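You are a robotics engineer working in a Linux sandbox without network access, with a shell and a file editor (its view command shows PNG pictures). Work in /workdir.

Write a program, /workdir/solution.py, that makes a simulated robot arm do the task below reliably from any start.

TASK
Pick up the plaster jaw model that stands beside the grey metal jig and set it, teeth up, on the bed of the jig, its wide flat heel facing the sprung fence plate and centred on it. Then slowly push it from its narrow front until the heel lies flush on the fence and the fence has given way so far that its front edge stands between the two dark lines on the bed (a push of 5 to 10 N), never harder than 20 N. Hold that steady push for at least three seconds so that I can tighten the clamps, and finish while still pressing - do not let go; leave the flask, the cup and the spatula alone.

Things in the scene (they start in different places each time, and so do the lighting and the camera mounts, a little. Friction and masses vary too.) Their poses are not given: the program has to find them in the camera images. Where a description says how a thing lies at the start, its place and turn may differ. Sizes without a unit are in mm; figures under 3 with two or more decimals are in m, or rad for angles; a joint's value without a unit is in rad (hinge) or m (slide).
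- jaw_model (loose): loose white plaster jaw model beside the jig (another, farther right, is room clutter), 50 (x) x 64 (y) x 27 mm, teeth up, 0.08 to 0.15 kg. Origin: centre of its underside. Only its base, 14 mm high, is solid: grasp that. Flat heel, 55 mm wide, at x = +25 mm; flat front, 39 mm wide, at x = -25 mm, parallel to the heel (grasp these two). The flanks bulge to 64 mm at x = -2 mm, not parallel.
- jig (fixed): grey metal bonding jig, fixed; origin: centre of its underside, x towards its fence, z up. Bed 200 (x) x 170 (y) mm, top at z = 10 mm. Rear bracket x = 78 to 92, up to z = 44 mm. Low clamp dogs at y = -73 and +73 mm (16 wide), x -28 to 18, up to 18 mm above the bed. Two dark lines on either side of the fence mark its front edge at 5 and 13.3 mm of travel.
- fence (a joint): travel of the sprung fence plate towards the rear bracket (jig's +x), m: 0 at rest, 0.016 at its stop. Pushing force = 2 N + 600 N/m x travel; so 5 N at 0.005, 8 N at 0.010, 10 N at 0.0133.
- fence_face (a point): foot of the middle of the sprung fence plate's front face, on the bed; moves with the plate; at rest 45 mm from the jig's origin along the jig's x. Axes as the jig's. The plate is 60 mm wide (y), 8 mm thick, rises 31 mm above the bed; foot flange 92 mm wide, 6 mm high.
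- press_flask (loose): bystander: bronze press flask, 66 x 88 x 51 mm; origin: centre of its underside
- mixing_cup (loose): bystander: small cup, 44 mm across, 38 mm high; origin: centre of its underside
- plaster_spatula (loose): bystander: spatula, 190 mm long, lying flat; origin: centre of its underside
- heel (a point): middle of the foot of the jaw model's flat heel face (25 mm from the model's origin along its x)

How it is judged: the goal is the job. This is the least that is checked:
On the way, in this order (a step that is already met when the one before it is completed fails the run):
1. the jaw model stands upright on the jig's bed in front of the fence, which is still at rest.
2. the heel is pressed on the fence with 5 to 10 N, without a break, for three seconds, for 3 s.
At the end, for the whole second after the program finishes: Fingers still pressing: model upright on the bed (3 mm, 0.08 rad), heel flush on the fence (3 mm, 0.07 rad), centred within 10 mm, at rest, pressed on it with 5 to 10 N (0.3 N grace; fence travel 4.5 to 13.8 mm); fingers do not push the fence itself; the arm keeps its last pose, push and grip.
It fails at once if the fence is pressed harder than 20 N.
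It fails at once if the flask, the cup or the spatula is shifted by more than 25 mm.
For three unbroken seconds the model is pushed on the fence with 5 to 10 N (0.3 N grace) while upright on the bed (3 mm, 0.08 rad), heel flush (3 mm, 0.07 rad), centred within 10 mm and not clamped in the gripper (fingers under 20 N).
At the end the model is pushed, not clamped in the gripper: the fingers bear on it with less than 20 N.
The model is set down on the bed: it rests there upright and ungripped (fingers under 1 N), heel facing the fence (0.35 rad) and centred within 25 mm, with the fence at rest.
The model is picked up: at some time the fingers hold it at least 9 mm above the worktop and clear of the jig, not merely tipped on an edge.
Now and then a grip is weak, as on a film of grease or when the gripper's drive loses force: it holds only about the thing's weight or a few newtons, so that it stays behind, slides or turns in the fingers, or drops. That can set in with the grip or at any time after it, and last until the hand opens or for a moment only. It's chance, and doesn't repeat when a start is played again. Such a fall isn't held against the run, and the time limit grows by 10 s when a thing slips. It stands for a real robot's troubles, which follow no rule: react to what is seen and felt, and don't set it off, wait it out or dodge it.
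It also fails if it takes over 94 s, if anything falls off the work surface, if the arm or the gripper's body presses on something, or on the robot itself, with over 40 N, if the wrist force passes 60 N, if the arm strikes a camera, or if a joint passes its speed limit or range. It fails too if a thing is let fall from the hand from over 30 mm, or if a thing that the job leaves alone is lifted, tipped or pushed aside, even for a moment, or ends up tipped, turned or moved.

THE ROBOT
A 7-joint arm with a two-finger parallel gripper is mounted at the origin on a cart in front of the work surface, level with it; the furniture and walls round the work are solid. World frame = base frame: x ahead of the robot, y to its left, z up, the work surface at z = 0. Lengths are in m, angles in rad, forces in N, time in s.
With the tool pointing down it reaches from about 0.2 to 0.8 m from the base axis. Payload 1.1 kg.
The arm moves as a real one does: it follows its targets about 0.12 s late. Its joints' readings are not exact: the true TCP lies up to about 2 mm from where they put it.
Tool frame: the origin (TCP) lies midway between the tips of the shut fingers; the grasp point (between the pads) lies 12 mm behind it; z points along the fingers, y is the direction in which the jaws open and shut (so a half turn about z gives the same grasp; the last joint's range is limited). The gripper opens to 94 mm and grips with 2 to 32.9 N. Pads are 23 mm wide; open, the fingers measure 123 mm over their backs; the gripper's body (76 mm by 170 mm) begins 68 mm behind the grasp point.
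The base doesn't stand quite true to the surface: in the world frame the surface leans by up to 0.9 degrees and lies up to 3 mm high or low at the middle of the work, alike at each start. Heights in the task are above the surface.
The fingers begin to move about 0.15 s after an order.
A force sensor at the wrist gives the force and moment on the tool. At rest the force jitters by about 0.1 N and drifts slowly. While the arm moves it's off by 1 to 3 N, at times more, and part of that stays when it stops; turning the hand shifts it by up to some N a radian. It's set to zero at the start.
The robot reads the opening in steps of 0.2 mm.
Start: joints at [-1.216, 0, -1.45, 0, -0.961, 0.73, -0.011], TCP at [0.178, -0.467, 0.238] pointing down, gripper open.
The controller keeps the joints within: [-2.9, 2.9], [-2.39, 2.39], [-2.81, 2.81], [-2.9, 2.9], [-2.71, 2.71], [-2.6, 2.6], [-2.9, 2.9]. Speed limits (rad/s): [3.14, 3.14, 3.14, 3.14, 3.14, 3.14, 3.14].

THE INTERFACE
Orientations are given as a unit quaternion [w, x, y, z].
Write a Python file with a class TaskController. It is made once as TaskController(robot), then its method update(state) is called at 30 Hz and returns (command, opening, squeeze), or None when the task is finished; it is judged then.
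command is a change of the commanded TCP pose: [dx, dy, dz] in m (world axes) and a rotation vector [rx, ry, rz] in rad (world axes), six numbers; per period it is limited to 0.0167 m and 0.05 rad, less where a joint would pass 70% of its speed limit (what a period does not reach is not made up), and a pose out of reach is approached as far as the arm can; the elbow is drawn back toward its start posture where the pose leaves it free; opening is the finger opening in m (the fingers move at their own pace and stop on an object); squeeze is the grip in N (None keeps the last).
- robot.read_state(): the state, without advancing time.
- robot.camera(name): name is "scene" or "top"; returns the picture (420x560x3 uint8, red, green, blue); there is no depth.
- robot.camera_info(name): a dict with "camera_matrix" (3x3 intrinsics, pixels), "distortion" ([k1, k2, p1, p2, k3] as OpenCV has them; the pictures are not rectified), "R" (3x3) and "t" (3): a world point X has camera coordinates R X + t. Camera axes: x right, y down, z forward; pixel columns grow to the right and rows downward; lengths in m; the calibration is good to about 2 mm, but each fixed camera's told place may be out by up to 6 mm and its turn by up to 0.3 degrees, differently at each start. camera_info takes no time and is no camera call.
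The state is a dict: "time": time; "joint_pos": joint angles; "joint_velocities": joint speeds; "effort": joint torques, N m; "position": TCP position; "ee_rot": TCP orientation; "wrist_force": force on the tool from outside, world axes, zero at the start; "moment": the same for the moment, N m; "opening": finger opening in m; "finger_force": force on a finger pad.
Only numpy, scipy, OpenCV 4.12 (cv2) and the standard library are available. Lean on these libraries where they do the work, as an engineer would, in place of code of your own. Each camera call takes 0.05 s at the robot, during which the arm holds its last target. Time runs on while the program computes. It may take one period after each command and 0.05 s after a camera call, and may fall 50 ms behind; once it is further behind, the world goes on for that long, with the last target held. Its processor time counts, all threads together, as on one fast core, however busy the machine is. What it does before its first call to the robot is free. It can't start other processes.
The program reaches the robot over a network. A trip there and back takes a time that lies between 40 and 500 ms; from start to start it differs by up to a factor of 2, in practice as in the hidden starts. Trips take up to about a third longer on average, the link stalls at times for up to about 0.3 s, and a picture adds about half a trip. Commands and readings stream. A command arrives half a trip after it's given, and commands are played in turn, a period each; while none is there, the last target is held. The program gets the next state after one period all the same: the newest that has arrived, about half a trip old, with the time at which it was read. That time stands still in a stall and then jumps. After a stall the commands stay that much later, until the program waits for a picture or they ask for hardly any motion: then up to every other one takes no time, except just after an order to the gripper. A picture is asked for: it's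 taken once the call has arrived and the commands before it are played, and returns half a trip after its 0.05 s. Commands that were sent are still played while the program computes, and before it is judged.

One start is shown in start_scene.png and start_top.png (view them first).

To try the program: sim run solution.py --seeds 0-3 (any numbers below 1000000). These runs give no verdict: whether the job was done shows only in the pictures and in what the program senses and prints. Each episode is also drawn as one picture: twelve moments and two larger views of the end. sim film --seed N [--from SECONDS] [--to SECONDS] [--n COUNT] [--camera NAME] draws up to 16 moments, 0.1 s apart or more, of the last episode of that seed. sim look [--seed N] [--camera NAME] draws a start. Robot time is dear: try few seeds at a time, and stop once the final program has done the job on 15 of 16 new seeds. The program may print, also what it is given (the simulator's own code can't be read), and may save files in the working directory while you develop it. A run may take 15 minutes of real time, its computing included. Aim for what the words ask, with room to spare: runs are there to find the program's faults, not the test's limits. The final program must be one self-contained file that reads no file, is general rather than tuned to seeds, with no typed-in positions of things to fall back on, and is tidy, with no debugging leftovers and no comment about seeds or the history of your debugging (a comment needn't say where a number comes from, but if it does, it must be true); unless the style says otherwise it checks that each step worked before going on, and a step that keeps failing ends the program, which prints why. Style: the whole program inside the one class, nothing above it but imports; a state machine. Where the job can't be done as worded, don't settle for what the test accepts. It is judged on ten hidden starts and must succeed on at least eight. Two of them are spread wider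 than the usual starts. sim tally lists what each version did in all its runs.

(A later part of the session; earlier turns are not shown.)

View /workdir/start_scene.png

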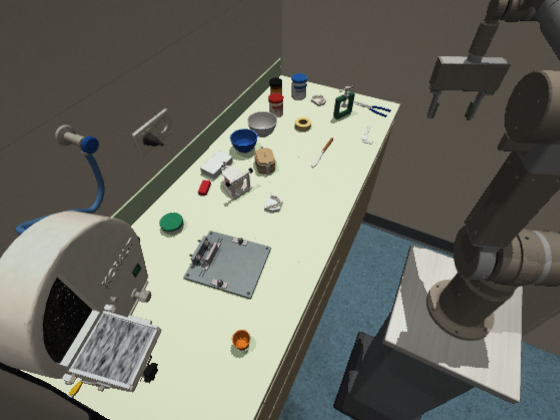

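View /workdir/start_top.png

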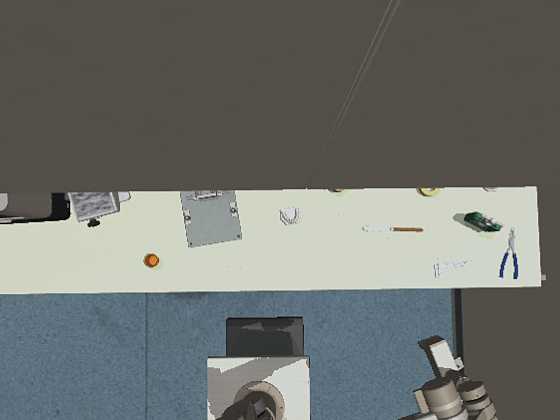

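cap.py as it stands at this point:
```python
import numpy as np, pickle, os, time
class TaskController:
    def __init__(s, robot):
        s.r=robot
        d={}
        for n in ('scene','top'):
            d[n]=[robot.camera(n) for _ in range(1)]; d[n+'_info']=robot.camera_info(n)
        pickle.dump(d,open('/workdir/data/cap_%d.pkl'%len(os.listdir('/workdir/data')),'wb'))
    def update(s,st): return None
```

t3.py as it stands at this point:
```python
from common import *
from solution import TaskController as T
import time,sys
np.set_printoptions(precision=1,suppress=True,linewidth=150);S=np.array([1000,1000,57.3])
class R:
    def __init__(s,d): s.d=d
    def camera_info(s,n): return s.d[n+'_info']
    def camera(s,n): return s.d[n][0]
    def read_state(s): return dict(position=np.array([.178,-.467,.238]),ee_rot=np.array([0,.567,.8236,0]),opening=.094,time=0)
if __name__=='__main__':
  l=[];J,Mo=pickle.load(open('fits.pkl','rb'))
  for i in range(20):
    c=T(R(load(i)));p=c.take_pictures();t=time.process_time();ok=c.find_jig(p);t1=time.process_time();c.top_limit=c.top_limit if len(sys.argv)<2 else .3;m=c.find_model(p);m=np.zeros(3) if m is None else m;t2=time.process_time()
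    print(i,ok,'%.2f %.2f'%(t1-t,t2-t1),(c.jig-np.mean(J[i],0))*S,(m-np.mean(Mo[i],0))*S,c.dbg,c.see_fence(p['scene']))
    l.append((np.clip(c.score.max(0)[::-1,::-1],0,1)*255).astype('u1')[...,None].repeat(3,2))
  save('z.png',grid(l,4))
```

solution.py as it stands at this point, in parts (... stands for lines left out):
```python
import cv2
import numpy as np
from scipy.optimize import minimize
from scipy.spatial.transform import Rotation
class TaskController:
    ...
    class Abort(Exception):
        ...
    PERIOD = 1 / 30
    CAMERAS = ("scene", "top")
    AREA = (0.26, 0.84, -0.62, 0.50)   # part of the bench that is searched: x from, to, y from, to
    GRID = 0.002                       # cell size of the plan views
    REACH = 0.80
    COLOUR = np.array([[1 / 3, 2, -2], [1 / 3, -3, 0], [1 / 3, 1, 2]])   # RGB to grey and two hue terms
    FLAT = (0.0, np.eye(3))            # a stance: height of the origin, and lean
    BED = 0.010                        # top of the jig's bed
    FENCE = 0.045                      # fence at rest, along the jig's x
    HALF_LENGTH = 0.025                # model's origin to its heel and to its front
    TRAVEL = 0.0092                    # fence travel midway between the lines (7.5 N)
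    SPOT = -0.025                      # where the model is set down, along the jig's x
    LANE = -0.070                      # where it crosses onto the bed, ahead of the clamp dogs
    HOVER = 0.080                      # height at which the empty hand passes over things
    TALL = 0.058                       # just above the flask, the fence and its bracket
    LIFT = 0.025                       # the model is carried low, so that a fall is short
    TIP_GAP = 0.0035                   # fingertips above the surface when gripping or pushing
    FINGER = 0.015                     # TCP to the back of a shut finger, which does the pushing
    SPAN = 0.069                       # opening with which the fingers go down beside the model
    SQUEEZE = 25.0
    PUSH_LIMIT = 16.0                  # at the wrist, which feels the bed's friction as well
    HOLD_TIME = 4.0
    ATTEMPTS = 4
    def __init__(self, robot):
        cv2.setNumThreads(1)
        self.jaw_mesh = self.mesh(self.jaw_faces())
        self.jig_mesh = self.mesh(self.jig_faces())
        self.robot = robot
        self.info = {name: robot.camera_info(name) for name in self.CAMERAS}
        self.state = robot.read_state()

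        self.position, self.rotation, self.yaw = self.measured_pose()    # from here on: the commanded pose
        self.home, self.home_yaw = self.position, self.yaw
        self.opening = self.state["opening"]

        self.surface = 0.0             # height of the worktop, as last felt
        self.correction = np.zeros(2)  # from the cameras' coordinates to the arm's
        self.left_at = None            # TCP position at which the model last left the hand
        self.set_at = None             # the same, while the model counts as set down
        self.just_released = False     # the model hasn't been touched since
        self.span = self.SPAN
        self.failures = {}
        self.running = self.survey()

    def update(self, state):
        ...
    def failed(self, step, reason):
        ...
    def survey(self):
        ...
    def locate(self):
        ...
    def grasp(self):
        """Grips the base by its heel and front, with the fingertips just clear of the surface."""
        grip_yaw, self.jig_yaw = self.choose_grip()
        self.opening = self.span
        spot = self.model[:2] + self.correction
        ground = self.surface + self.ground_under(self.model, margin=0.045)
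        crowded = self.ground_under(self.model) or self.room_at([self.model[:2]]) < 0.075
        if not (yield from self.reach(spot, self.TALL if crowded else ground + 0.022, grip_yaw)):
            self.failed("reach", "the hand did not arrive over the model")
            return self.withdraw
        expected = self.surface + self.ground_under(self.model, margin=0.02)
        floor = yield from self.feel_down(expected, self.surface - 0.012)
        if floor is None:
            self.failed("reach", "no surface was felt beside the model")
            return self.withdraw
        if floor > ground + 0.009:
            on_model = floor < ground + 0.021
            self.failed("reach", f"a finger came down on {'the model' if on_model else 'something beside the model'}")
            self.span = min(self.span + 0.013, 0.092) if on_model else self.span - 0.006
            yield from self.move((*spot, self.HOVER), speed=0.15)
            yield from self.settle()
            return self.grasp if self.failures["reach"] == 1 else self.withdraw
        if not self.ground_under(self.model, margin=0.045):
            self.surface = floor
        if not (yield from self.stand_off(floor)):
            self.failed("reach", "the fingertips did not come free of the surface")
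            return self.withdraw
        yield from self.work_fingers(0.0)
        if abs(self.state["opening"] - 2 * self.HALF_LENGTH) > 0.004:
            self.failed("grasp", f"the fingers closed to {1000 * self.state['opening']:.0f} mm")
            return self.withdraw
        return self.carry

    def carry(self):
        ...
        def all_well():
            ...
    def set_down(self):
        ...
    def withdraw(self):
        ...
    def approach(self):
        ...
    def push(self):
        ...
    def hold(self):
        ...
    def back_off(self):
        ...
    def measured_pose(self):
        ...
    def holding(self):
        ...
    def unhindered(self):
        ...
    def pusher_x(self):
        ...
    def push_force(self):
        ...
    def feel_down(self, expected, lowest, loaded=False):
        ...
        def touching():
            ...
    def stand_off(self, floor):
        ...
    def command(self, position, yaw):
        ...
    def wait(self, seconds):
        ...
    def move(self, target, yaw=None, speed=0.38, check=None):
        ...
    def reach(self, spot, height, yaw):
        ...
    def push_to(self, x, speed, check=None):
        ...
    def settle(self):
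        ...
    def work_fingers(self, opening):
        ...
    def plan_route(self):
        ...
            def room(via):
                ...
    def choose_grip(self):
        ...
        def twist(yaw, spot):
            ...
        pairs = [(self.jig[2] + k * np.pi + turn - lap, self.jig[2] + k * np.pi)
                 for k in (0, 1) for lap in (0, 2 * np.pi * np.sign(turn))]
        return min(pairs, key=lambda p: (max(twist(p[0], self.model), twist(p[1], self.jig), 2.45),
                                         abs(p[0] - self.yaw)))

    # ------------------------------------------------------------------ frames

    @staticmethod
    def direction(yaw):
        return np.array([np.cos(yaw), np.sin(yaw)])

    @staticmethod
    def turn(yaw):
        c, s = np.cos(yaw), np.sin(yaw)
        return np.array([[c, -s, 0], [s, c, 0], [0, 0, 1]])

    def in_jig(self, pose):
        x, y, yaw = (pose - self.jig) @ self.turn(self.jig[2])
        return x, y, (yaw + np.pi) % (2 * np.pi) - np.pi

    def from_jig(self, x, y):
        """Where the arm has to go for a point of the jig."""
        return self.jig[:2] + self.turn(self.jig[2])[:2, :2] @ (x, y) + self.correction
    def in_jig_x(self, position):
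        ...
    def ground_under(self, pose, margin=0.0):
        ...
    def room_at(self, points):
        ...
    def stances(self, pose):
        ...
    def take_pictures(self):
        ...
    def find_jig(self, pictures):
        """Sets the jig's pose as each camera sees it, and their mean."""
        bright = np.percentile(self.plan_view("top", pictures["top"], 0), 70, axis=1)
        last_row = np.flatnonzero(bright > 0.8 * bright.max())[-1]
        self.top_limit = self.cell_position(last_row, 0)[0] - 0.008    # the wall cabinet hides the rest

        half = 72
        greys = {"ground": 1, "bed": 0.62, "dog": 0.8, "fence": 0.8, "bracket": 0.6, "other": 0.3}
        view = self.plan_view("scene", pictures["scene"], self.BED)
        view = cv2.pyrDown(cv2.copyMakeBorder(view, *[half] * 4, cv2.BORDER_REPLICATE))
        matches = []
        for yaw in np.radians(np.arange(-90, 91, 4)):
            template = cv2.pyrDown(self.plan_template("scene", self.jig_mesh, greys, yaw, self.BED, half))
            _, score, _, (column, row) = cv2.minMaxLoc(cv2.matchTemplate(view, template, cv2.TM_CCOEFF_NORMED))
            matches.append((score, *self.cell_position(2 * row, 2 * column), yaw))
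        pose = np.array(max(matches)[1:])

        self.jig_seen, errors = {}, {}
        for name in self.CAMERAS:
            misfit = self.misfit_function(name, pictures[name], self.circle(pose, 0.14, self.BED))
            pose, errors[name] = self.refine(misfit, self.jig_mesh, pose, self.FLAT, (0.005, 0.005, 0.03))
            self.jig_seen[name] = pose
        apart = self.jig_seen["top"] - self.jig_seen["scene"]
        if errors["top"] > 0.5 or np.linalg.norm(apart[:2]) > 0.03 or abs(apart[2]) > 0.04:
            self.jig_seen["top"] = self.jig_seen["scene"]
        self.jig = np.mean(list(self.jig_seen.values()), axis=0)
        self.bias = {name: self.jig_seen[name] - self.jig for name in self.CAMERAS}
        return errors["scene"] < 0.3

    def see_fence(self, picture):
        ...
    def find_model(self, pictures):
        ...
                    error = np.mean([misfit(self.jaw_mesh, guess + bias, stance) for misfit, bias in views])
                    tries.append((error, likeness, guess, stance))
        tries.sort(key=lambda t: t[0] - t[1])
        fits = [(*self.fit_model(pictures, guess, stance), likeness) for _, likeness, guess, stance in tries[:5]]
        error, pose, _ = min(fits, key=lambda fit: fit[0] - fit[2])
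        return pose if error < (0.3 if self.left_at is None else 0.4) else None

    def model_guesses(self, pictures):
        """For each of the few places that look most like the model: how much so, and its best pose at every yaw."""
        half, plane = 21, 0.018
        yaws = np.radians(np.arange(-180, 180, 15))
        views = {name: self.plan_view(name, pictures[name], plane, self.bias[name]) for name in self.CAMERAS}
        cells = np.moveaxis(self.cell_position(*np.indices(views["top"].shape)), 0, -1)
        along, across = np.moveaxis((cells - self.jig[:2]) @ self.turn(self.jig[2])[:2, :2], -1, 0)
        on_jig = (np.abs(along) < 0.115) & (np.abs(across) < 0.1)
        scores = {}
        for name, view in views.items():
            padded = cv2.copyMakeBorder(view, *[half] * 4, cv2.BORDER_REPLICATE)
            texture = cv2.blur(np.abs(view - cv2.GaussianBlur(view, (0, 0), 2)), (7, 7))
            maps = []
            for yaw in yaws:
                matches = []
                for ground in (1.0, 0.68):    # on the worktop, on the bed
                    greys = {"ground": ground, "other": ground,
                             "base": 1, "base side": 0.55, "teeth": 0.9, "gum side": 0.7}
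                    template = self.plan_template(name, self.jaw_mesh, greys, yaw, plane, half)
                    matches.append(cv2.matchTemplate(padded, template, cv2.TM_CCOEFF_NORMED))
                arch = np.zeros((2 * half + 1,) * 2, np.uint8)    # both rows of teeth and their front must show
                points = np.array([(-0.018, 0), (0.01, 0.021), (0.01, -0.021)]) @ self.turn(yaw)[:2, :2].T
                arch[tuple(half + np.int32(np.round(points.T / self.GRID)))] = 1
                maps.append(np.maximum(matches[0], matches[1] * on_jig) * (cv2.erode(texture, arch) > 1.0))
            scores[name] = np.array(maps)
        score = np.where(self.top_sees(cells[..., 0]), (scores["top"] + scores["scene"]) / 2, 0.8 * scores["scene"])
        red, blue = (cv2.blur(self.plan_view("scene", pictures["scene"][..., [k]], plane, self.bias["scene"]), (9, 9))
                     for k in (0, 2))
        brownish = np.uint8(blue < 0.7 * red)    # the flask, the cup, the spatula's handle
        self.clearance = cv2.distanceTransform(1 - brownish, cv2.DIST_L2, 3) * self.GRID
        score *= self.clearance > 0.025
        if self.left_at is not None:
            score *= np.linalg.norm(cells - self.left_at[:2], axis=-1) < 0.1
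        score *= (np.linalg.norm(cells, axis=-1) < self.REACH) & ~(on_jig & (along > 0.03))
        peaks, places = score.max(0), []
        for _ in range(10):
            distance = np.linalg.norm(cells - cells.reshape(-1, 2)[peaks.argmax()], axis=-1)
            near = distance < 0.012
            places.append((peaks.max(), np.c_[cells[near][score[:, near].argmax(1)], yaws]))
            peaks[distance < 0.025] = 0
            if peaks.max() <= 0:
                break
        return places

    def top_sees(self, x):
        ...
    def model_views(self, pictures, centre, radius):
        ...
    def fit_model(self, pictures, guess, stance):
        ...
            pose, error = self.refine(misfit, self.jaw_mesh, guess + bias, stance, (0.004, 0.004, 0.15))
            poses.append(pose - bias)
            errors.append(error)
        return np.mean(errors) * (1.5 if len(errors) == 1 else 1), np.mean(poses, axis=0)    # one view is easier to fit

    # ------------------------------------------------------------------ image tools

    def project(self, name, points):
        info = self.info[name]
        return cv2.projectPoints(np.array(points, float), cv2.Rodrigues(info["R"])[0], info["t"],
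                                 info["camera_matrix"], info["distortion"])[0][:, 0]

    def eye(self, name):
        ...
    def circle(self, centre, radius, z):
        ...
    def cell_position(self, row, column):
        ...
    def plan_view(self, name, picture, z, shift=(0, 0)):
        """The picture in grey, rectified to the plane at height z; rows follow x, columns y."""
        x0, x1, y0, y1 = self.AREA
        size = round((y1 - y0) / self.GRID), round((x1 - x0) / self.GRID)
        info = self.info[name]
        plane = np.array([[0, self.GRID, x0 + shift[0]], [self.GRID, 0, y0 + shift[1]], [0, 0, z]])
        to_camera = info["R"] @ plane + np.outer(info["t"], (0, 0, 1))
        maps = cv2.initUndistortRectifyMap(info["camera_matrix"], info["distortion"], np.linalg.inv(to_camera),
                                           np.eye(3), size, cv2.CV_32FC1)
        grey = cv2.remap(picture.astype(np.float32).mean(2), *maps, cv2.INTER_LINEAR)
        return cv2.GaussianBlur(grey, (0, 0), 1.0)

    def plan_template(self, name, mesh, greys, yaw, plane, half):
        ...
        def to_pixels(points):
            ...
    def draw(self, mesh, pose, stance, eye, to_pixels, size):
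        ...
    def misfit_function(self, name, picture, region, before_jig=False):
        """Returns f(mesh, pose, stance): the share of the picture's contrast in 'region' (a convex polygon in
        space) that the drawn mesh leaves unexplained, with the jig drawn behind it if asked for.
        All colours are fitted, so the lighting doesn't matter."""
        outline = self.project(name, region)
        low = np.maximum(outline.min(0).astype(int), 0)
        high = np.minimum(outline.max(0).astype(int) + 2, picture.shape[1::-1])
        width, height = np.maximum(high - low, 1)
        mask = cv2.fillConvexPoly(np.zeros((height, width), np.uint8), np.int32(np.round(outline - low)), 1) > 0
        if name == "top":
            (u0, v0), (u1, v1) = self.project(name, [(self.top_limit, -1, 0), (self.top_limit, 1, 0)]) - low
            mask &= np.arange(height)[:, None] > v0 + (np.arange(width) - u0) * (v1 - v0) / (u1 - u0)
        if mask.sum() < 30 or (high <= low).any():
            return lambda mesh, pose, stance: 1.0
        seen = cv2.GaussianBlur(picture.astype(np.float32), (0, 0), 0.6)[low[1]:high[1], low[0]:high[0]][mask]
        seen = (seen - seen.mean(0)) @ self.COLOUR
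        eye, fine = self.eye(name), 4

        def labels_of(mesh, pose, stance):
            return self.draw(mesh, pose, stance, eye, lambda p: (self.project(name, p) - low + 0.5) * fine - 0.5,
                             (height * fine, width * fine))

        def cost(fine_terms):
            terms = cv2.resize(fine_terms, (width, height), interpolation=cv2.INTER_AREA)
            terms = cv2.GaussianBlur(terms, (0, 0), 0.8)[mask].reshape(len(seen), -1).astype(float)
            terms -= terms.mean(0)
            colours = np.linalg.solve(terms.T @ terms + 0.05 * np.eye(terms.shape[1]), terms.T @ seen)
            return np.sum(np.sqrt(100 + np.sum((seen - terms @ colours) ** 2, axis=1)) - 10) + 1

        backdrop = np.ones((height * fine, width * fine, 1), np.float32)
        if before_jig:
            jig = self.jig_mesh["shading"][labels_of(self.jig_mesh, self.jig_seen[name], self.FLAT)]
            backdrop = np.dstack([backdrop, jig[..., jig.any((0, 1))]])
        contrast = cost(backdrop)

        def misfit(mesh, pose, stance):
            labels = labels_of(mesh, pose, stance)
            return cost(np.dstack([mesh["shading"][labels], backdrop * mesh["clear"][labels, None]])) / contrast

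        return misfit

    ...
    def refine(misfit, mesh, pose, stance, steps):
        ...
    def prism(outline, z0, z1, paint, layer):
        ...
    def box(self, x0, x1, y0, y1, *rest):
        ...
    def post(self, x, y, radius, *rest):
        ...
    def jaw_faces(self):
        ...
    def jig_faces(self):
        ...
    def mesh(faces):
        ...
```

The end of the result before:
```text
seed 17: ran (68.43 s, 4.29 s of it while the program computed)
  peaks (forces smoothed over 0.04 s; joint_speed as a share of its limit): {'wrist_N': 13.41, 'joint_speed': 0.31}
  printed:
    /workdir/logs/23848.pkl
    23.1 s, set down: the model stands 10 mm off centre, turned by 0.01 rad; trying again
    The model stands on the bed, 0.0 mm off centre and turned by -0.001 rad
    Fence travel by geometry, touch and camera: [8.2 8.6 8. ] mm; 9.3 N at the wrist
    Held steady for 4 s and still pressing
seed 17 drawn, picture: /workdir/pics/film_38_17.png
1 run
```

```bash
cd /workdir; md5sum solution.py; sim run solution.py --seeds 200-203; sim run solution.py --seeds 204-207
```

```text
3eabbe3efb3c91cadbb669348e8fcde3  solution.py
seed 200: ran (49.13 s, 3.16 s of it while the program computed)
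  peaks (forces smoothed over 0.04 s; joint_speed as a share of its limit): {'wrist_N': 15.55, 'joint_speed': 0.34}
  printed:
    The model stands on the bed, 3.6 mm off centre and turned by -0.014 rad
    Fence travel by geometry, touch and camera: [8.4 9.2 9. ] mm; 9.2 N at the wrist
    Held steady for 4 s and still pressing
seed 201: ran (65.33 s, 4.36 s of it while the program computed)
  peaks (forces smoothed over 0.04 s; joint_speed as a share of its limit): {'wrist_N': 15.21, 'joint_speed': 0.39}
  printed:
    13.7 s, carry: the model slipped from the fingers; trying again
    The model stands on the bed, -0.0 mm off centre and turned by -0.013 rad
    Fence travel by geometry, touch and camera: [8.8 9.2 9. ] mm; 9.4 N at the wrist
    Held steady for 4 s and still pressing
seed 202: ran (45.76 s, 2.67 s of it while the program computed)
  peaks (forces smoothed over 0.04 s; joint_speed as a share of its limit): {'wrist_N': 17.49, 'joint_speed': 0.31}
  printed:
    The model stands on the bed, 1.7 mm off centre and turned by 0.012 rad
    Fence travel by geometry, touch and camera: [8.9 8.9 8.5] mm; 10.1 N at the wrist
    Held steady for 4 s and still pressing
seed 203: ran (54.72 s, 4.97 s of it while the program computed)
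  peaks (forces smoothed over 0.04 s; joint_speed as a share of its limit): {'wrist_N': 11.17, 'joint_speed': 0.28}
  printed:
    12.5 s, grasp: the fingers closed to 0 mm; trying again
    26.0 s, grasp: the fingers closed to 0 mm; trying again
    39.8 s, grasp: the fingers closed to 0 mm; trying again
    Stopped: 'grasp' failed 4 times, last because the fingers closed to 0 mm
seed 200 drawn, picture: /workdir/pics/film_42_200.png
seed 201 drawn, picture: /workdir/pics/film_42_201.png
seed 202 drawn, picture: /workdir/pics/film_42_202.png
seed 203 drawn, picture: /workdir/pics/film_42_203.png
4 run
seed 204: ran (10.3 s, 4.13 s of it while the program computed)
  peaks (forces smoothed over 0.04 s; joint_speed as a share of its limit): {'wrist_N': 0.02, 'joint_speed': 0.0}
  printed:
    1.7 s, locate: no upright jaw model was found; trying again
    3.5 s, locate: no upright jaw model was found; trying again
    5.4 s, locate: no upright jaw model was found; trying again
    Stopped: 'locate' failed 4 times, last because no upright jaw model was found
seed 205: ran (46.97 s, 3.05 s of it while the program computed)
  peaks (forces smoothed over 0.04 s; joint_speed as a share of its limit): {'wrist_N': 15.59, 'joint_speed': 0.44}
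  printed:
    The model stands on the bed, 0.7 mm off centre and turned by 0.006 rad
    Fence travel by geometry, touch and camera: [8.8 9.1 7.5] mm; 9.6 N at the wrist
    Held steady for 4 s and still pressing
seed 206: ran (77.91 s, 4.78 s of it while the program computed)
  peaks (forces smoothed over 0.04 s; joint_speed as a share of its limit): {'wrist_N': 14.08, 'joint_speed': 0.3}
  printed:
    12.2 s, carry: the model slipped from the fingers; trying again
    26.4 s, carry: the model slipped from the fingers; trying again
    The model stands on the bed, -3.4 mm off centre and turned by 0.022 rad
    Fence travel by geometry, touch and camera: [8.1 8.6 8. ] mm; 9.3 N at the wrist
    Held steady for 4 s and still pressing
seed 207: ran (48.39 s, 3.05 s of it while the program computed)
  peaks (forces smoothed over 0.04 s; joint_speed as a share of its limit): {'wrist_N': 14.52, 'joint_speed': 0.33}
  printed:
    The model stands on the bed, 2.0 mm off centre and turned by 0.013 rad
    Fence travel by geometry, touch and camera: [ 9.7  9.  10. ] mm; 9.3 N at the wrist
    Held steady for 4 s and still pressing
seed 204 drawn, picture: /workdir/pics/film_46_204.png
seed 205 drawn, picture: /workdir/pics/film_46_205.png
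seed 206 drawn, picture: /workdir/pics/film_46_206.png
seed 207 drawn, picture: /workdir/pics/film_46_207.png
4 run
```

```bash
cd /workdir; sim run cap.py --seeds 203 | head -1;sim run cap.py --seeds 204 | head -1; export OMP_NUM_THREADS=1; cat > t5.py <<'E'
from t3 import *
l=[]
for i in map(int,sys.argv[1:]):
    c=T(R(load(i)));p=c.take_pictures();print(c.find_jig(p),{k:v*S for k,v in c.jig_seen.items()},c.top_limit);m=c.find_model(p);print(m if m is None else m*S)
    im=[ortho(p[k],c.info[k],.012,.3,.84,-.62,.35,.001) for k in p]
    for L,g in c.model_guesses(p):
        v=c.model_views(p,np.median(g,0),.052);e,q,st=min(((np.mean([mf(c.jaw_mesh,q+b,st) for mf,b in v]),q,st) for q in g for st in c.stances(q)),key=lambda t:t[0])
        print('  %.2f %.2f'%(L,e),q*S,'%.2f'%c.fit_model(p,q,st)[0]);cv2.circle(im[0],(int((.35-q[1])*1000),int((.84-q[0])*1000)),3,(255,0,0),-1)
    l+=im
save('z.png',grid(l,2))
E
python3 t5.py 21 22
```

View /workdir/pics/z.png

```text
seed 203: ran (1.87 s)
seed 204: ran (2.25 s)
True {'scene': array([621.6, 152.3,  -9.2]), 'top': array([609.3, 165.3,  -9. ])} 0.6719999999999999
[ 533.8 -503.3  102.6]
  0.47 0.50 [ 764. -144.  -30.] 0.50
  0.46 0.58 [690. 404. -45.] 0.48
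  0.45 0.37 [ 414. -614. -120.] 0.20
  0.45 0.45 [ 446. -388. -165.] 0.24
  0.44 0.41 [ 454. -406. -165.] 0.24
  0.43 0.29 [ 460. -592.   75.] 0.23
  0.42 6.83 [588.  92.  75.] 0.95
  0.40 6.00 [624.  88. 105.] 0.92
  0.39 0.64 [ 260. -222. -135.] 0.49
  0.39 0.29 [ 546. -506.   90.] 0.13
True {'scene': array([608.6, 114.4,  -9.8]), 'top': array([616.6, 107.6,  -9.6])} 0.6799999999999999
None
  0.51 0.46 [ 766. -136.  -75.] 0.53
  0.50 0.52 [ 500. -416.  120.] 0.58
  0.46 0.39 [ 736. -180.  -75.] 0.46
  0.45 0.58 [ 296. -186.  -90.] 0.47
  0.45 0.54 [ 738. -164.  120.] 0.69
  0.43 0.59 [696. 388.  60.] 0.40
  0.42 6.63 [588.  46.  90.] 0.97
  0.42 0.55 [ 260. -192.   90.] 0.50
  0.40 0.48 [ 514. -406.  120.] 0.31
  0.40 5.26 [620.  42.  75.] 1.05
```

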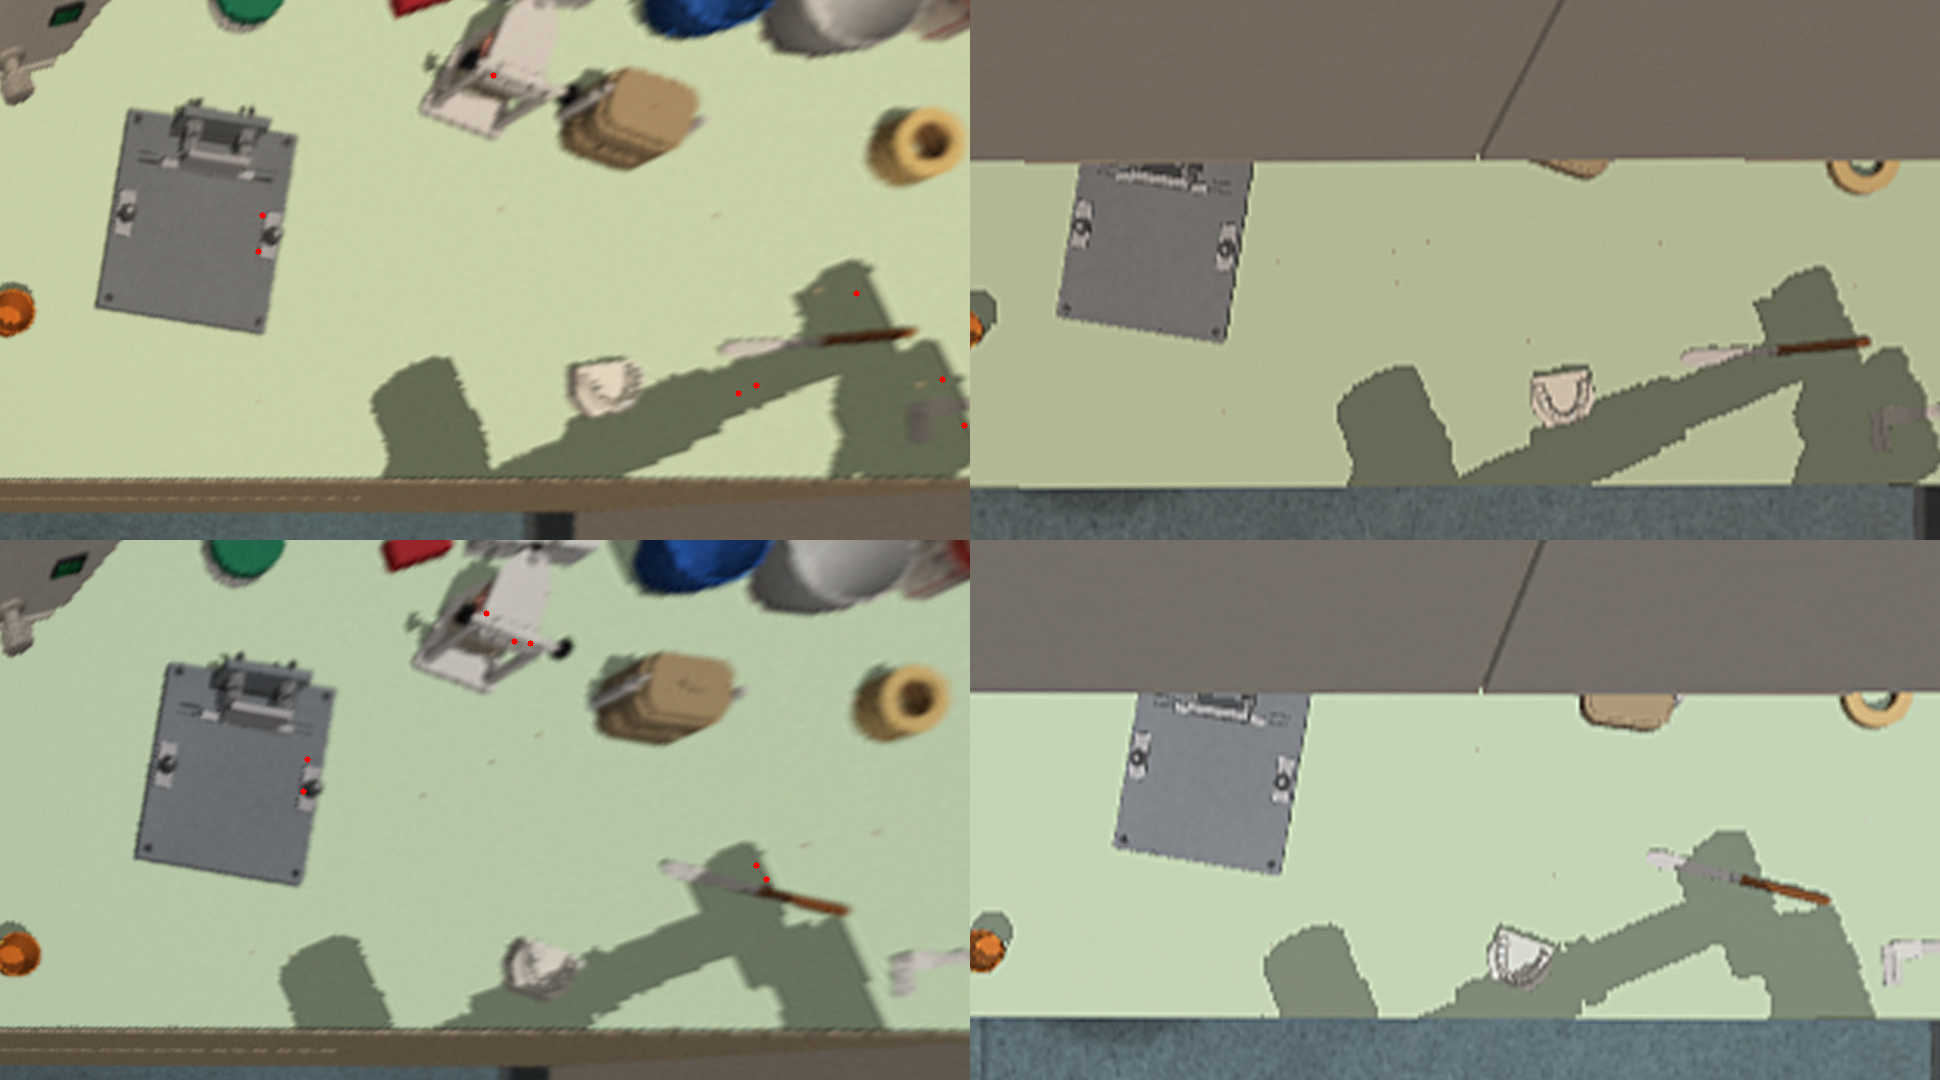

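```bash
cd /workdir; cat > t6.py <<'E'
from t3 import *
J,Mo=pickle.load(open('fits.pkl','rb'));M=[np.mean(m,0) for m in Mo]+[np.array([.613,-.126,1.18]),np.array([.446,-.249,.1]),np.array([.421,-.195,-.35])]
l=[]
for i in range(23):
    d=load(i);x,y=M[i][:2]
    for k in('scene','top'):
        o=ortho(d[k][0],d[k+'_info'],.018,.36,.66,-.5,.3,.004).astype('f4')+5;med=np.median(np.log(o[...,0]/o[...,1]))
        o=cv2.GaussianBlur(ortho(d[k][0],d[k+'_info'],.018,x-.1,x+.1,y-.1,y+.1,.002)[:100,:100].astype('f4')+5,(0,0),1)
        r=np.log(o[...,0]/o[...,1])-med
        l.append(cv2.resize(np.clip(128+800*r,0,255).astype('u1'),(220,220))[...,None].repeat(3,2))
save('z.png',grid(l,8))
E
python3 t6.py
```

View /workdir/pics/z.png

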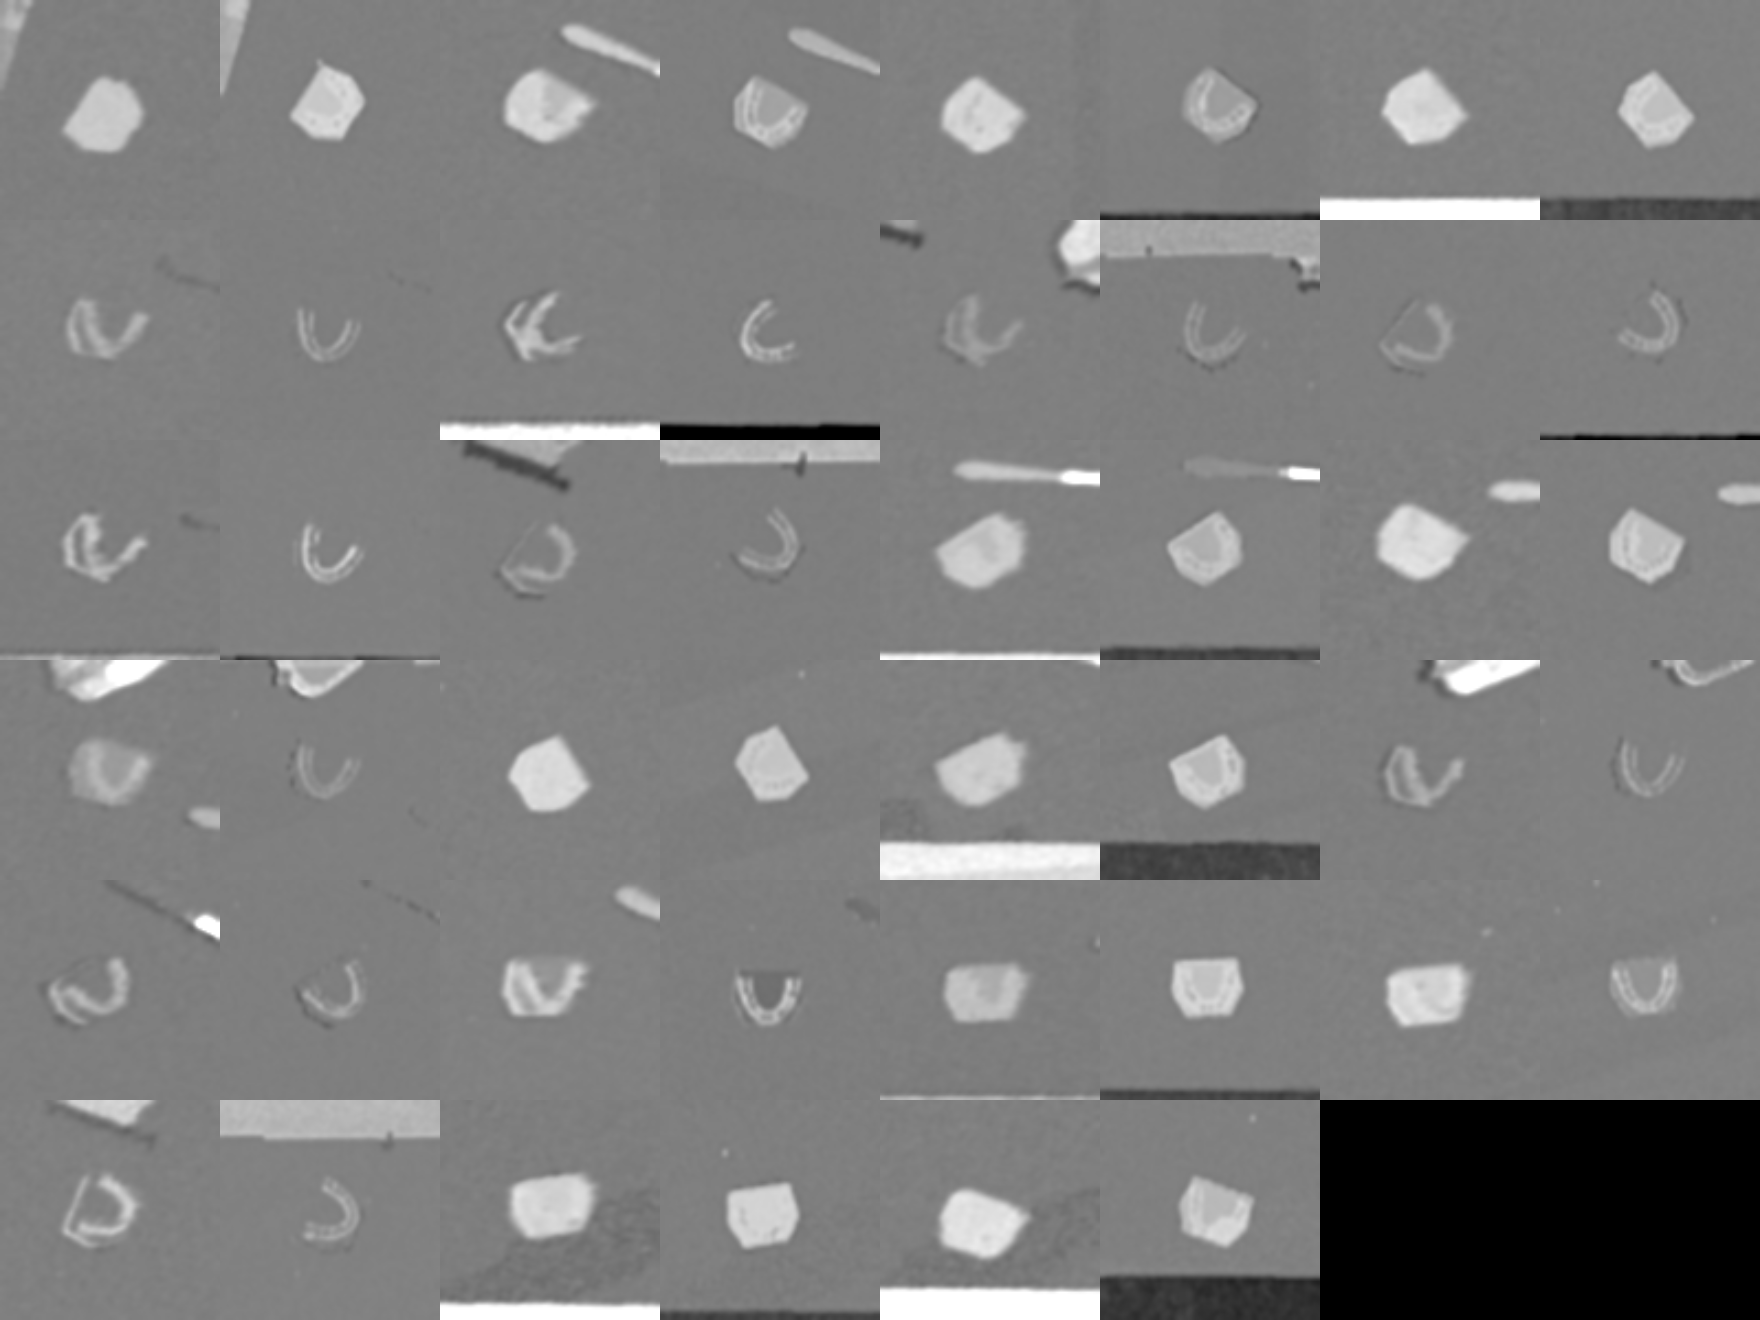

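```bash
cd /workdir; cp solution.py v2.py; python3 - <<'E'
s=open('solution.py').read()
def rep(a,b):
    global s
    assert s.count(a)==1,a
    s=s.replace(a,b)
def between(a,b,new):
    global s
    i=s.index(a);j=s.index(b,i);s=s[:i]+new+s[j:]
between("    COLOUR = ","    FLAT =","    TONES = (100, 700, 300)            # weights of brightness, redness and blueness in a fit\n")
rep('''        seen = cv2.GaussianBlur(picture.astype(np.float32), (0, 0), 0.6)[low[1]:high[1], low[0]:high[0]][mask]
        seen = (seen - seen.mean(0)) @ self.COLOUR
''','''        seen = cv2.GaussianBlur(self.tones(picture[low[1]:high[1], low[0]:high[0]]), (0, 0), 0.6)[mask]
        seen = (seen - seen.mean(0)) * self.TONES
''')
rep('''    def project(self''','''    @staticmethod
    def tones(picture):
        """Brightness, redness and blueness. A shadow changes the first, but hardly the other two."""
        red, green, blue = np.moveaxis(np.log(picture.astype(np.float32) + 8), -1, 0)
        return np.dstack([picture.mean(2, dtype=np.float32) / 150, red - green, blue - green])

    def project(self''')
rep('''"""The picture in grey, rectified to''','''"""The picture's tones, rectified to''')
rep('''        grey = cv2.remap(picture.astype(np.float32).mean(2), *maps, cv2.INTER_LINEAR)
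        return cv2.GaussianBlur(grey, (0, 0), 1.0)
''','''        view = cv2.remap(self.tones(picture), *maps, cv2.INTER_LINEAR)
        return cv2.split(cv2.GaussianBlur(view, (0, 0), 1.0))
''')
rep('self.plan_view("top", pictures["top"], 0), 70','self.plan_view("top", pictures["top"], 0)[0], 70')
rep('self.plan_view("scene", pictures["scene"], self.BED)\n','self.plan_view("scene", pictures["scene"], self.BED)[0]\n')
between("    def model_guesses(","        if self.left_at is not None:",'''    def likeness(self, name, view, looks, yaws, half=21):
        """For each yaw and cell of a plan view, its best correlation with the model in one of several looks."""
        padded = cv2.copyMakeBorder(view, *[half] * 4, cv2.BORDER_REPLICATE)
        paints = ("ground", "other", "base", "base side", "teeth", "gum side")
        return np.max([[cv2.matchTemplate(padded, self.plan_template(name, self.jaw_mesh, dict(zip(paints, look)), yaw,
                                                                     self.PLANE, half), cv2.TM_CCOEFF_NORMED)
                        for yaw in yaws] for look in looks], axis=0)

    def model_guesses(self, pictures):
        """For each of the few places that look most like the model: how much so, and its best pose at every yaw.
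        On the worktop, plaster shows by its redness (in glaring light only the teeth do); on the jig, by brightness."""
        yaws = np.radians(np.arange(-180, 180, 15))
        views = {name: self.plan_view(name, pictures[name], self.PLANE, self.bias[name]) for name in self.CAMERAS}
        cells = np.moveaxis(self.cell_position(*np.indices(views["top"][0].shape)), 0, -1)
        along, across = np.moveaxis((cells - self.jig[:2]) @ self.turn(self.jig[2])[:2, :2], -1, 0)
        by_jig = (np.abs(along) < 0.135) & (np.abs(across) < 0.12)
        worktop = views["top"][0] > 0.9 * np.percentile(views["top"][0], 80)
        scores = {}
        for name, (brightness, redness, _) in views.items():
            redness = np.maximum(redness - np.median(redness[worktop]), 0)
            scores[name] = self.likeness(name, redness, [(0, 0, 0.8, 1, 1, 1), (0, 0, 0, 0.5, 0.6, 1)], yaws)
            scores[name] *= cv2.blur(redness, (25, 25)) > 0.003
            if self.left_at is not None or self.set_at is not None or self.failures:
                looks = [(ground, ground, 1, 0.55, 0.9, 0.7) for ground in (1, 0.68)]
                scores[name] = np.maximum(scores[name], self.likeness(name, brightness, looks, yaws) * by_jig)
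        score = np.where(self.top_sees(cells[..., 0]), (scores["top"] + scores["scene"]) / 2, 0.9 * scores["scene"])

        _, redness, blueness = views["scene"]
        brownish = np.uint8(cv2.blur(redness - blueness, (9, 9)) > 0.34)    # the flask, the cup, the spatula's handle
        self.clearance = cv2.distanceTransform(1 - brownish, cv2.DIST_L2, 3) * self.GRID
        score *= self.clearance > 0.025
''')
rep("& ~(on_jig & (along > 0.03))","& ~((along > 0.03) & (along < 0.115) & (np.abs(across) < 0.1))")
rep("    REACH = ","    PLANE = 0.018                      # height of the plan views in which the model is sought\n    REACH = ")
rep("            if self.left_at is not None or self.set_at is not None or self.failures:\n","            if self.handled:\n")
rep("        self.left_at = None            # TCP","        self.handled = False           # the model has been gripped, and may be on the jig\n        self.left_at = None            # TCP")
rep("        return self.carry\n","        self.handled = True\n        return self.carry\n")
open('solution.py','w').write(s)
E
cat > t7.py <<'E'
from t3 import *
from multiprocessing import Pool
J,Mo=pickle.load(open('fits.pkl','rb'));M=[np.mean(m,0) for m in Mo]+[np.array([.613,-.126,1.18]),np.array([.446,-.249,.1]),np.array([.421,-.195,-.35])]
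M[11]=M[11]+[.005,.005,-.03];M[2]=M[2]+[0,0,.06]
def shade(c,p,m,rng):
    a=rng.uniform(0,6.3);n=np.array([np.cos(a),np.sin(a)]);t=np.array([-n[1],n[0]]);o=m[:2]+n*rng.uniform(-.07,.04)
    poly=[np.r_[o+t*u+n*v,.01] for u,v in((-.3,0),(.3,0),(.3,.07),(-.3,.07))];q={}
    for k in p:
        mk=cv2.fillConvexPoly(np.zeros((420,560),'f4'),proj(c.info[k],poly).astype('i4'),1);q[k]=(p[k]*(1-.42*cv2.GaussianBlur(mk,(0,0),.5))[...,None]).astype('u1')
    return q
def run(a):
    i,mode,tones=a;rng=np.random.default_rng(i)
    c=T(R(load(i)));c.TONES=tones;p=c.take_pictures()
    if mode=='shade':p=shade(c,p,M[i],rng)
    ok=c.find_jig(p)
    if mode=='scene':c.top_limit=.3
    fits=[];f=c.fit_model;c.fit_model=lambda *a:fits.append(f(*a)) or fits[-1]
    g=c.model_guesses;G=[];c.model_guesses=lambda p:G.extend(g(p)) or G
    m=c.find_model(p)
    return '%d %s jig %s  %s err %s like %s'%(i,ok,(c.jig-np.mean(J[i],0))*S if i<20 else '',None if m is None else (m-M[i])*S,[round(float(x[0]),2) for x in fits],[round(float(x[0]),2) for x in G[:3]])
if __name__=='__main__':
  for mode in sys.argv[2:]:
    print(mode);print('\n'.join(Pool(4).map(run,[(i,mode,eval(sys.argv[1])) for i in range(23)])))
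E
export OMP_NUM_THREADS=1 OPENBLAS_NUM_THREADS=1; python3 t7.py 100,700,300 plain shade scene
```

```text
plain
0 True jig [ 0.1 -0.2  0.1]  [ 0.3 -0.2  0.4] err [0.04, 0.04, 0.15, 0.04, 0.15] like [0.98, 0.65, 0.57]
1 True jig [-0.7 -0.  -0. ]  [ 0.3 -0.7 -0.2] err [0.06, 0.06, 0.06, 0.25, 0.26] like [0.96, 0.64, 0.6]
2 True jig [ 0.1  0.3 -0.1]  [-0.4 -0.6 -0.4] err [0.08, 0.08, 0.08, 0.24, 0.08] like [0.95, 0.66, 0.61]
3 True jig [0.  0.5 0. ]  [ 0.  -0.8  0.8] err [0.05, 0.05, 0.05, 0.19, 0.19] like [0.98, 0.69, 0.62]
4 True jig [0.2 0.3 0. ]  [ 0.1  0.3 -0.7] err [0.16, 0.16, 0.16, 0.16, 0.16] like [0.88, 0.61, 0.58]
5 True jig [-0.2  0.  -0. ]  [-0.6  0.7 -0.3] err [0.15, 0.15, 0.15, 0.15, 0.15] like [0.83, 0.59, 0.55]
6 True jig [-0.   0.1 -0. ]  [ 0.5  0.3 -1.1] err [0.13, 0.12, 0.13, 0.12, 0.13] like [0.93, 0.55, 0.54]
7 True jig [0.1 0.  0.2]  [-0.   0.2 -0.2] err [0.11, 0.11, 0.11, 0.11, 0.42] like [0.92, 0.61, 0.6]
8 True jig [-0.4  0.3  0. ]  [-0.2  0.1  0.2] err [0.16, 0.16, 0.16, 0.16, 0.5] like [0.84, 0.65, 0.6]
9 True jig [-0.5  0.5  0.2]  [ 0.9 -0.1  1.1] err [0.13, 0.13, 0.13, 0.13, 0.13] like [0.92, 0.54, 0.53]
10 True jig [ 0.1 -0.2 -0.1]  [-0.6 -0.7  0. ] err [0.06, 0.05, 0.06, 0.2, 0.2] like [0.97, 0.62, 0.58]
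11 True jig [0.3 0.6 0.1]  [-0.3 -0.8 -0. ] err [0.07, 0.07, 0.07, 0.21, 0.21] like [0.96, 0.68, 0.65]
12 True jig [ 0.2  0.2 -0. ]  [-0.2  0.1 -1.5] err [0.1, 0.1, 0.1, 0.1, 0.4] like [0.87, 0.59, 0.57]
13 True jig [ 0.3  0.1 -0.1]  [ 0.4 -0.6 -0.4] err [0.05, 0.05, 0.05, 0.17, 0.17] like [0.97, 0.68, 0.58]
14 True jig [ 0.1 -0.1 -0.1]  [-1.3 -0.9  0.6] err [0.05, 0.05, 0.05, 0.2, 0.2] like [0.97, 0.64, 0.57]
15 True jig [-0.1 -0.3  0. ]  [-0.2 -0.3  0.4] err [0.16, 0.16, 0.16, 0.15, 0.16] like [0.92, 0.58, 0.54]
16 True jig [-0.2  0.3  0.1]  [ 0.6 -0.7  0. ] err [0.14, 0.14, 0.14, 0.14, 0.46] like [0.93, 0.63, 0.62]
17 True jig [-0.1 -0.1  0. ]  [0.1 0.3 0.6] err [0.09, 0.09, 0.09, 0.09, 0.39] like [0.9, 0.63, 0.61]
18 True jig [-0.  -0.3 -0.1]  [ 1.  -0.2  0.1] err [0.06, 0.06, 0.18, 0.06, 0.18] like [0.97, 0.66, 0.6]
19 True jig [ 0.2  0.1 -0.2]  [ 0.7 -0.3  0.2] err [0.07, 0.07, 0.07, 0.07, 0.27] like [0.93, 0.69, 0.64]
20 True jig   [-0.1 -0.6 -0. ] err [0.11, 0.11, 0.11, 0.11, 0.27] like [0.91, 0.56, 0.55]
21 True jig   [ 2.2 -1.8  1.8] err [0.18, 0.18, 0.24, 0.29, 0.26] like [0.97, 0.67, 0.59]
22 True jig   [-7.4 -1.  -1.1] err [0.2, 0.19, 0.28, 0.2, 0.3] like [0.96, 0.65, 0.6]
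shade
0 True jig [-0.1  0.1 -0.1]  [ 0.6 -0.8 -0.6] err [0.16, 0.16, 0.21, 0.21, 0.16] like [0.97, 0.66, 0.57]
1 True jig [-0.7 -0.  -0. ]  [-0.7 -1.2 -1.3] err [0.21, 0.2, 0.21, 0.31, 0.16] like [0.96, 0.64, 0.6]
2 True jig [ 0.1  0.3 -0.1]  [-0.4 -1.1  1.2] err [0.25, 0.24, 0.24, 0.26, 0.32] like [0.95, 0.66, 0.61]
3 True jig [0.  0.5 0. ]  [ 1.7 -0.1 -2.6] err [0.14, 0.14, 0.21, 0.14, 0.21] like [0.98, 0.69, 0.62]
4 False jig [ 1.9 -2.  -0. ]  [ 1.6 -1.8  5.7] err [0.28, 0.29, 0.29, 0.3, 0.39] like [0.75, 0.61, 0.58]
5 True jig [-0.2  0.  -0. ]  None err [0.36, 0.37, 0.37, 0.39, 0.35] like [0.83, 0.59, 0.55]
6 False jig [3.4 1.3 0.2]  None err [0.43, 0.42, 0.36, 0.42, 0.46] like [0.89, 0.54, 0.54]
7 True jig [0.1 0.  0.2]  None err [0.35, 0.36, 0.39, 0.41, 0.39] like [0.92, 0.61, 0.6]
8 True jig [-0.4  0.3  0. ]  [-1.   0.4  1.9] err [0.32, 0.3, 0.29, 0.43, 0.44] like [0.84, 0.65, 0.6]
9 False jig [-0.5  0.3  0. ]  None err [0.36, 0.32, 0.44, 0.45, 0.32] like [0.91, 0.54, 0.54]
10 True jig [ 0.  -0.1 -0.1]  [-1.6 -1.2 -2.4] err [0.25, 0.26, 0.27, 0.31, 0.31] like [0.97, 0.62, 0.58]
11 True jig [0.3 0.6 0.1]  [-1.  -2.9  0.4] err [0.27, 0.27, 0.31, 0.24, 0.31] like [0.96, 0.68, 0.65]
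12 True jig [ 0.2  0.2 -0. ]  [-0.5  0.3  0.7] err [0.14, 0.11, 0.15, 0.28, 0.28] like [0.87, 0.59, 0.57]
13 True jig [ 0.3  0.1 -0.1]  [-1.   0.4  1.2] err [0.18, 0.17, 0.27, 0.18, 0.27] like [0.97, 0.68, 0.58]
14 True jig [ 0.1 -0.1 -0.1]  [-2.   0.3  0.3] err [0.12, 0.12, 0.22, 0.13, 0.22] like [0.97, 0.64, 0.57]
15 True jig [-0.1 -0.3  0. ]  None err [0.4, 0.4, 0.36, 0.37, 0.47] like [0.92, 0.58, 0.54]
16 True jig [-0.2  0.3  0.1]  [ 1.3 -0.8 -1.3] err [0.3, 0.38, 0.33, 0.31, 0.32] like [0.92, 0.63, 0.62]
17 True jig [-0.1 -0.1  0. ]  None err [0.34, 0.34, 0.35, 0.39, 0.34] like [0.9, 0.63, 0.61]
18 True jig [-0.1 -0.3 -0.1]  [-1.3 -0.9  2. ] err [0.18, 0.18, 0.28, 0.18, 0.22] like [0.97, 0.66, 0.6]
19 True jig [ 0.1 -0.3 -0.1]  [-0.2 -0.6  2.4] err [0.2, 0.2, 0.19, 0.33, 0.3] like [0.92, 0.69, 0.65]
20 True jig   [0.  0.9 1.9] err [0.29, 0.28, 0.26, 0.41, 0.36] like [0.91, 0.56, 0.55]
21 True jig   [ 2.2 -1.4  1.3] err [0.25, 0.24, 0.25, 0.27, 0.31] like [0.97, 0.67, 0.59]
22 True jig   [-6.3  1.1 -1.9] err [0.16, 0.16, 0.24, 0.16, 0.25] like [0.96, 0.64, 0.6]
scene
0 True jig [ 0.1 -0.2  0.1]  [ 0.2 -0.5  0.3] err [0.04, 0.04, 0.2, 0.04, 0.24] like [0.88, 0.62, 0.58]
1 True jig [-0.7 -0.  -0. ]  [ 1.4 -1.7 -1.2] err [0.07, 0.07, 0.07, 0.31, 0.28] like [0.88, 0.62, 0.62]
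2 True jig [ 0.1  0.3 -0.1]  [ 0.3 -0.5  0. ] err [0.06, 0.06, 0.2, 0.2, 0.06] like [0.87, 0.63, 0.59]
3 True jig [0.  0.5 0. ]  [ 0.8 -1.8  0.9] err [0.06, 0.06, 0.06, 0.28, 0.29] like [0.88, 0.62, 0.6]
4 True jig [0.2 0.3 0. ]  [ 1.  -1.4 -1.7] err [0.15, 0.15, 0.15, 0.53, 0.15] like [0.83, 0.61, 0.58]
5 True jig [-0.2  0.  -0. ]  [ 1.3 -2.6  1.1] err [0.16, 0.16, 0.16, 0.43, 0.16] like [0.79, 0.57, 0.56]
6 True jig [-0.   0.1 -0. ]  [ 0.6 -0.6 -1. ] err [0.12, 0.12, 0.12, 0.12, 0.4] like [0.85, 0.58, 0.57]
7 True jig [0.1 0.  0.2]  [-0.5  1.3  0.1] err [0.15, 0.15, 0.55, 0.56, 0.15] like [0.82, 0.61, 0.6]
8 True jig [-0.4  0.3  0. ]  [ 0.9 -1.9 -0.1] err [0.18, 0.18, 0.18, 0.18, 0.54] like [0.79, 0.65, 0.62]
9 True jig [-0.5  0.5  0.2]  [ 1.4 -0.1  1.9] err [0.16, 0.15, 0.16, 0.51, 0.16] like [0.83, 0.58, 0.57]
10 True jig [ 0.1 -0.2 -0.1]  [-0.3 -1.8 -0.3] err [0.07, 0.07, 0.25, 0.25, 0.06] like [0.88, 0.64, 0.64]
11 True jig [0.3 0.6 0.1]  [ 0.5 -2.2  0.9] err [0.07, 0.07, 0.07, 0.25, 0.25] like [0.88, 0.63, 0.62]
12 True jig [ 0.2  0.2 -0. ]  [ 1.  -2.5 -1. ] err [0.08, 0.07, 0.07, 0.34, 0.34] like [0.85, 0.62, 0.59]
13 True jig [ 0.3  0.1 -0.1]  [ 0.7 -1.7  0. ] err [0.05, 0.05, 0.05, 0.26, 0.26] like [0.88, 0.62, 0.58]
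14 True jig [ 0.1 -0.1 -0.1]  [-0.3 -0.1  0.5] err [0.07, 0.07, 0.07, 0.26, 0.26] like [0.88, 0.62, 0.59]
15 True jig [-0.1 -0.3  0. ]  [-0.9  0.8 -0.5] err [0.14, 0.14, 0.15, 0.48, 0.51] like [0.84, 0.61, 0.61]
16 True jig [-0.2  0.3  0.1]  [ 0.9  0.8 -0.2] err [0.15, 0.14, 0.15, 0.14, 0.52] like [0.85, 0.63, 0.6]
17 True jig [-0.1 -0.1  0. ]  [ 1.1 -1.2  0.2] err [0.11, 0.1, 0.1, 0.38, 0.38] like [0.82, 0.61, 0.6]
18 True jig [-0.  -0.3 -0.1]  [ 0.6 -0.8 -0.8] err [0.08, 0.08, 0.28, 0.07, 0.28] like [0.87, 0.62, 0.6]
19 True jig [ 0.2  0.1 -0.2]  [ 0.7 -1.6  0.5] err [0.06, 0.05, 0.26, 0.26, 0.06] like [0.88, 0.63, 0.62]
20 True jig   [-1.  -2.9  0.2] err [0.13, 0.13, 0.14, 0.13, 0.51] like [0.84, 0.57, 0.56]
21 True jig   None err [0.33, 0.33, 0.43, 0.41, 0.44] like [0.88, 0.59, 0.59]
22 True jig   [-6.8 -1.4 -1.1] err [0.25, 0.25, 0.37, 0.25, 0.37] like [0.87, 0.63, 0.59]
```

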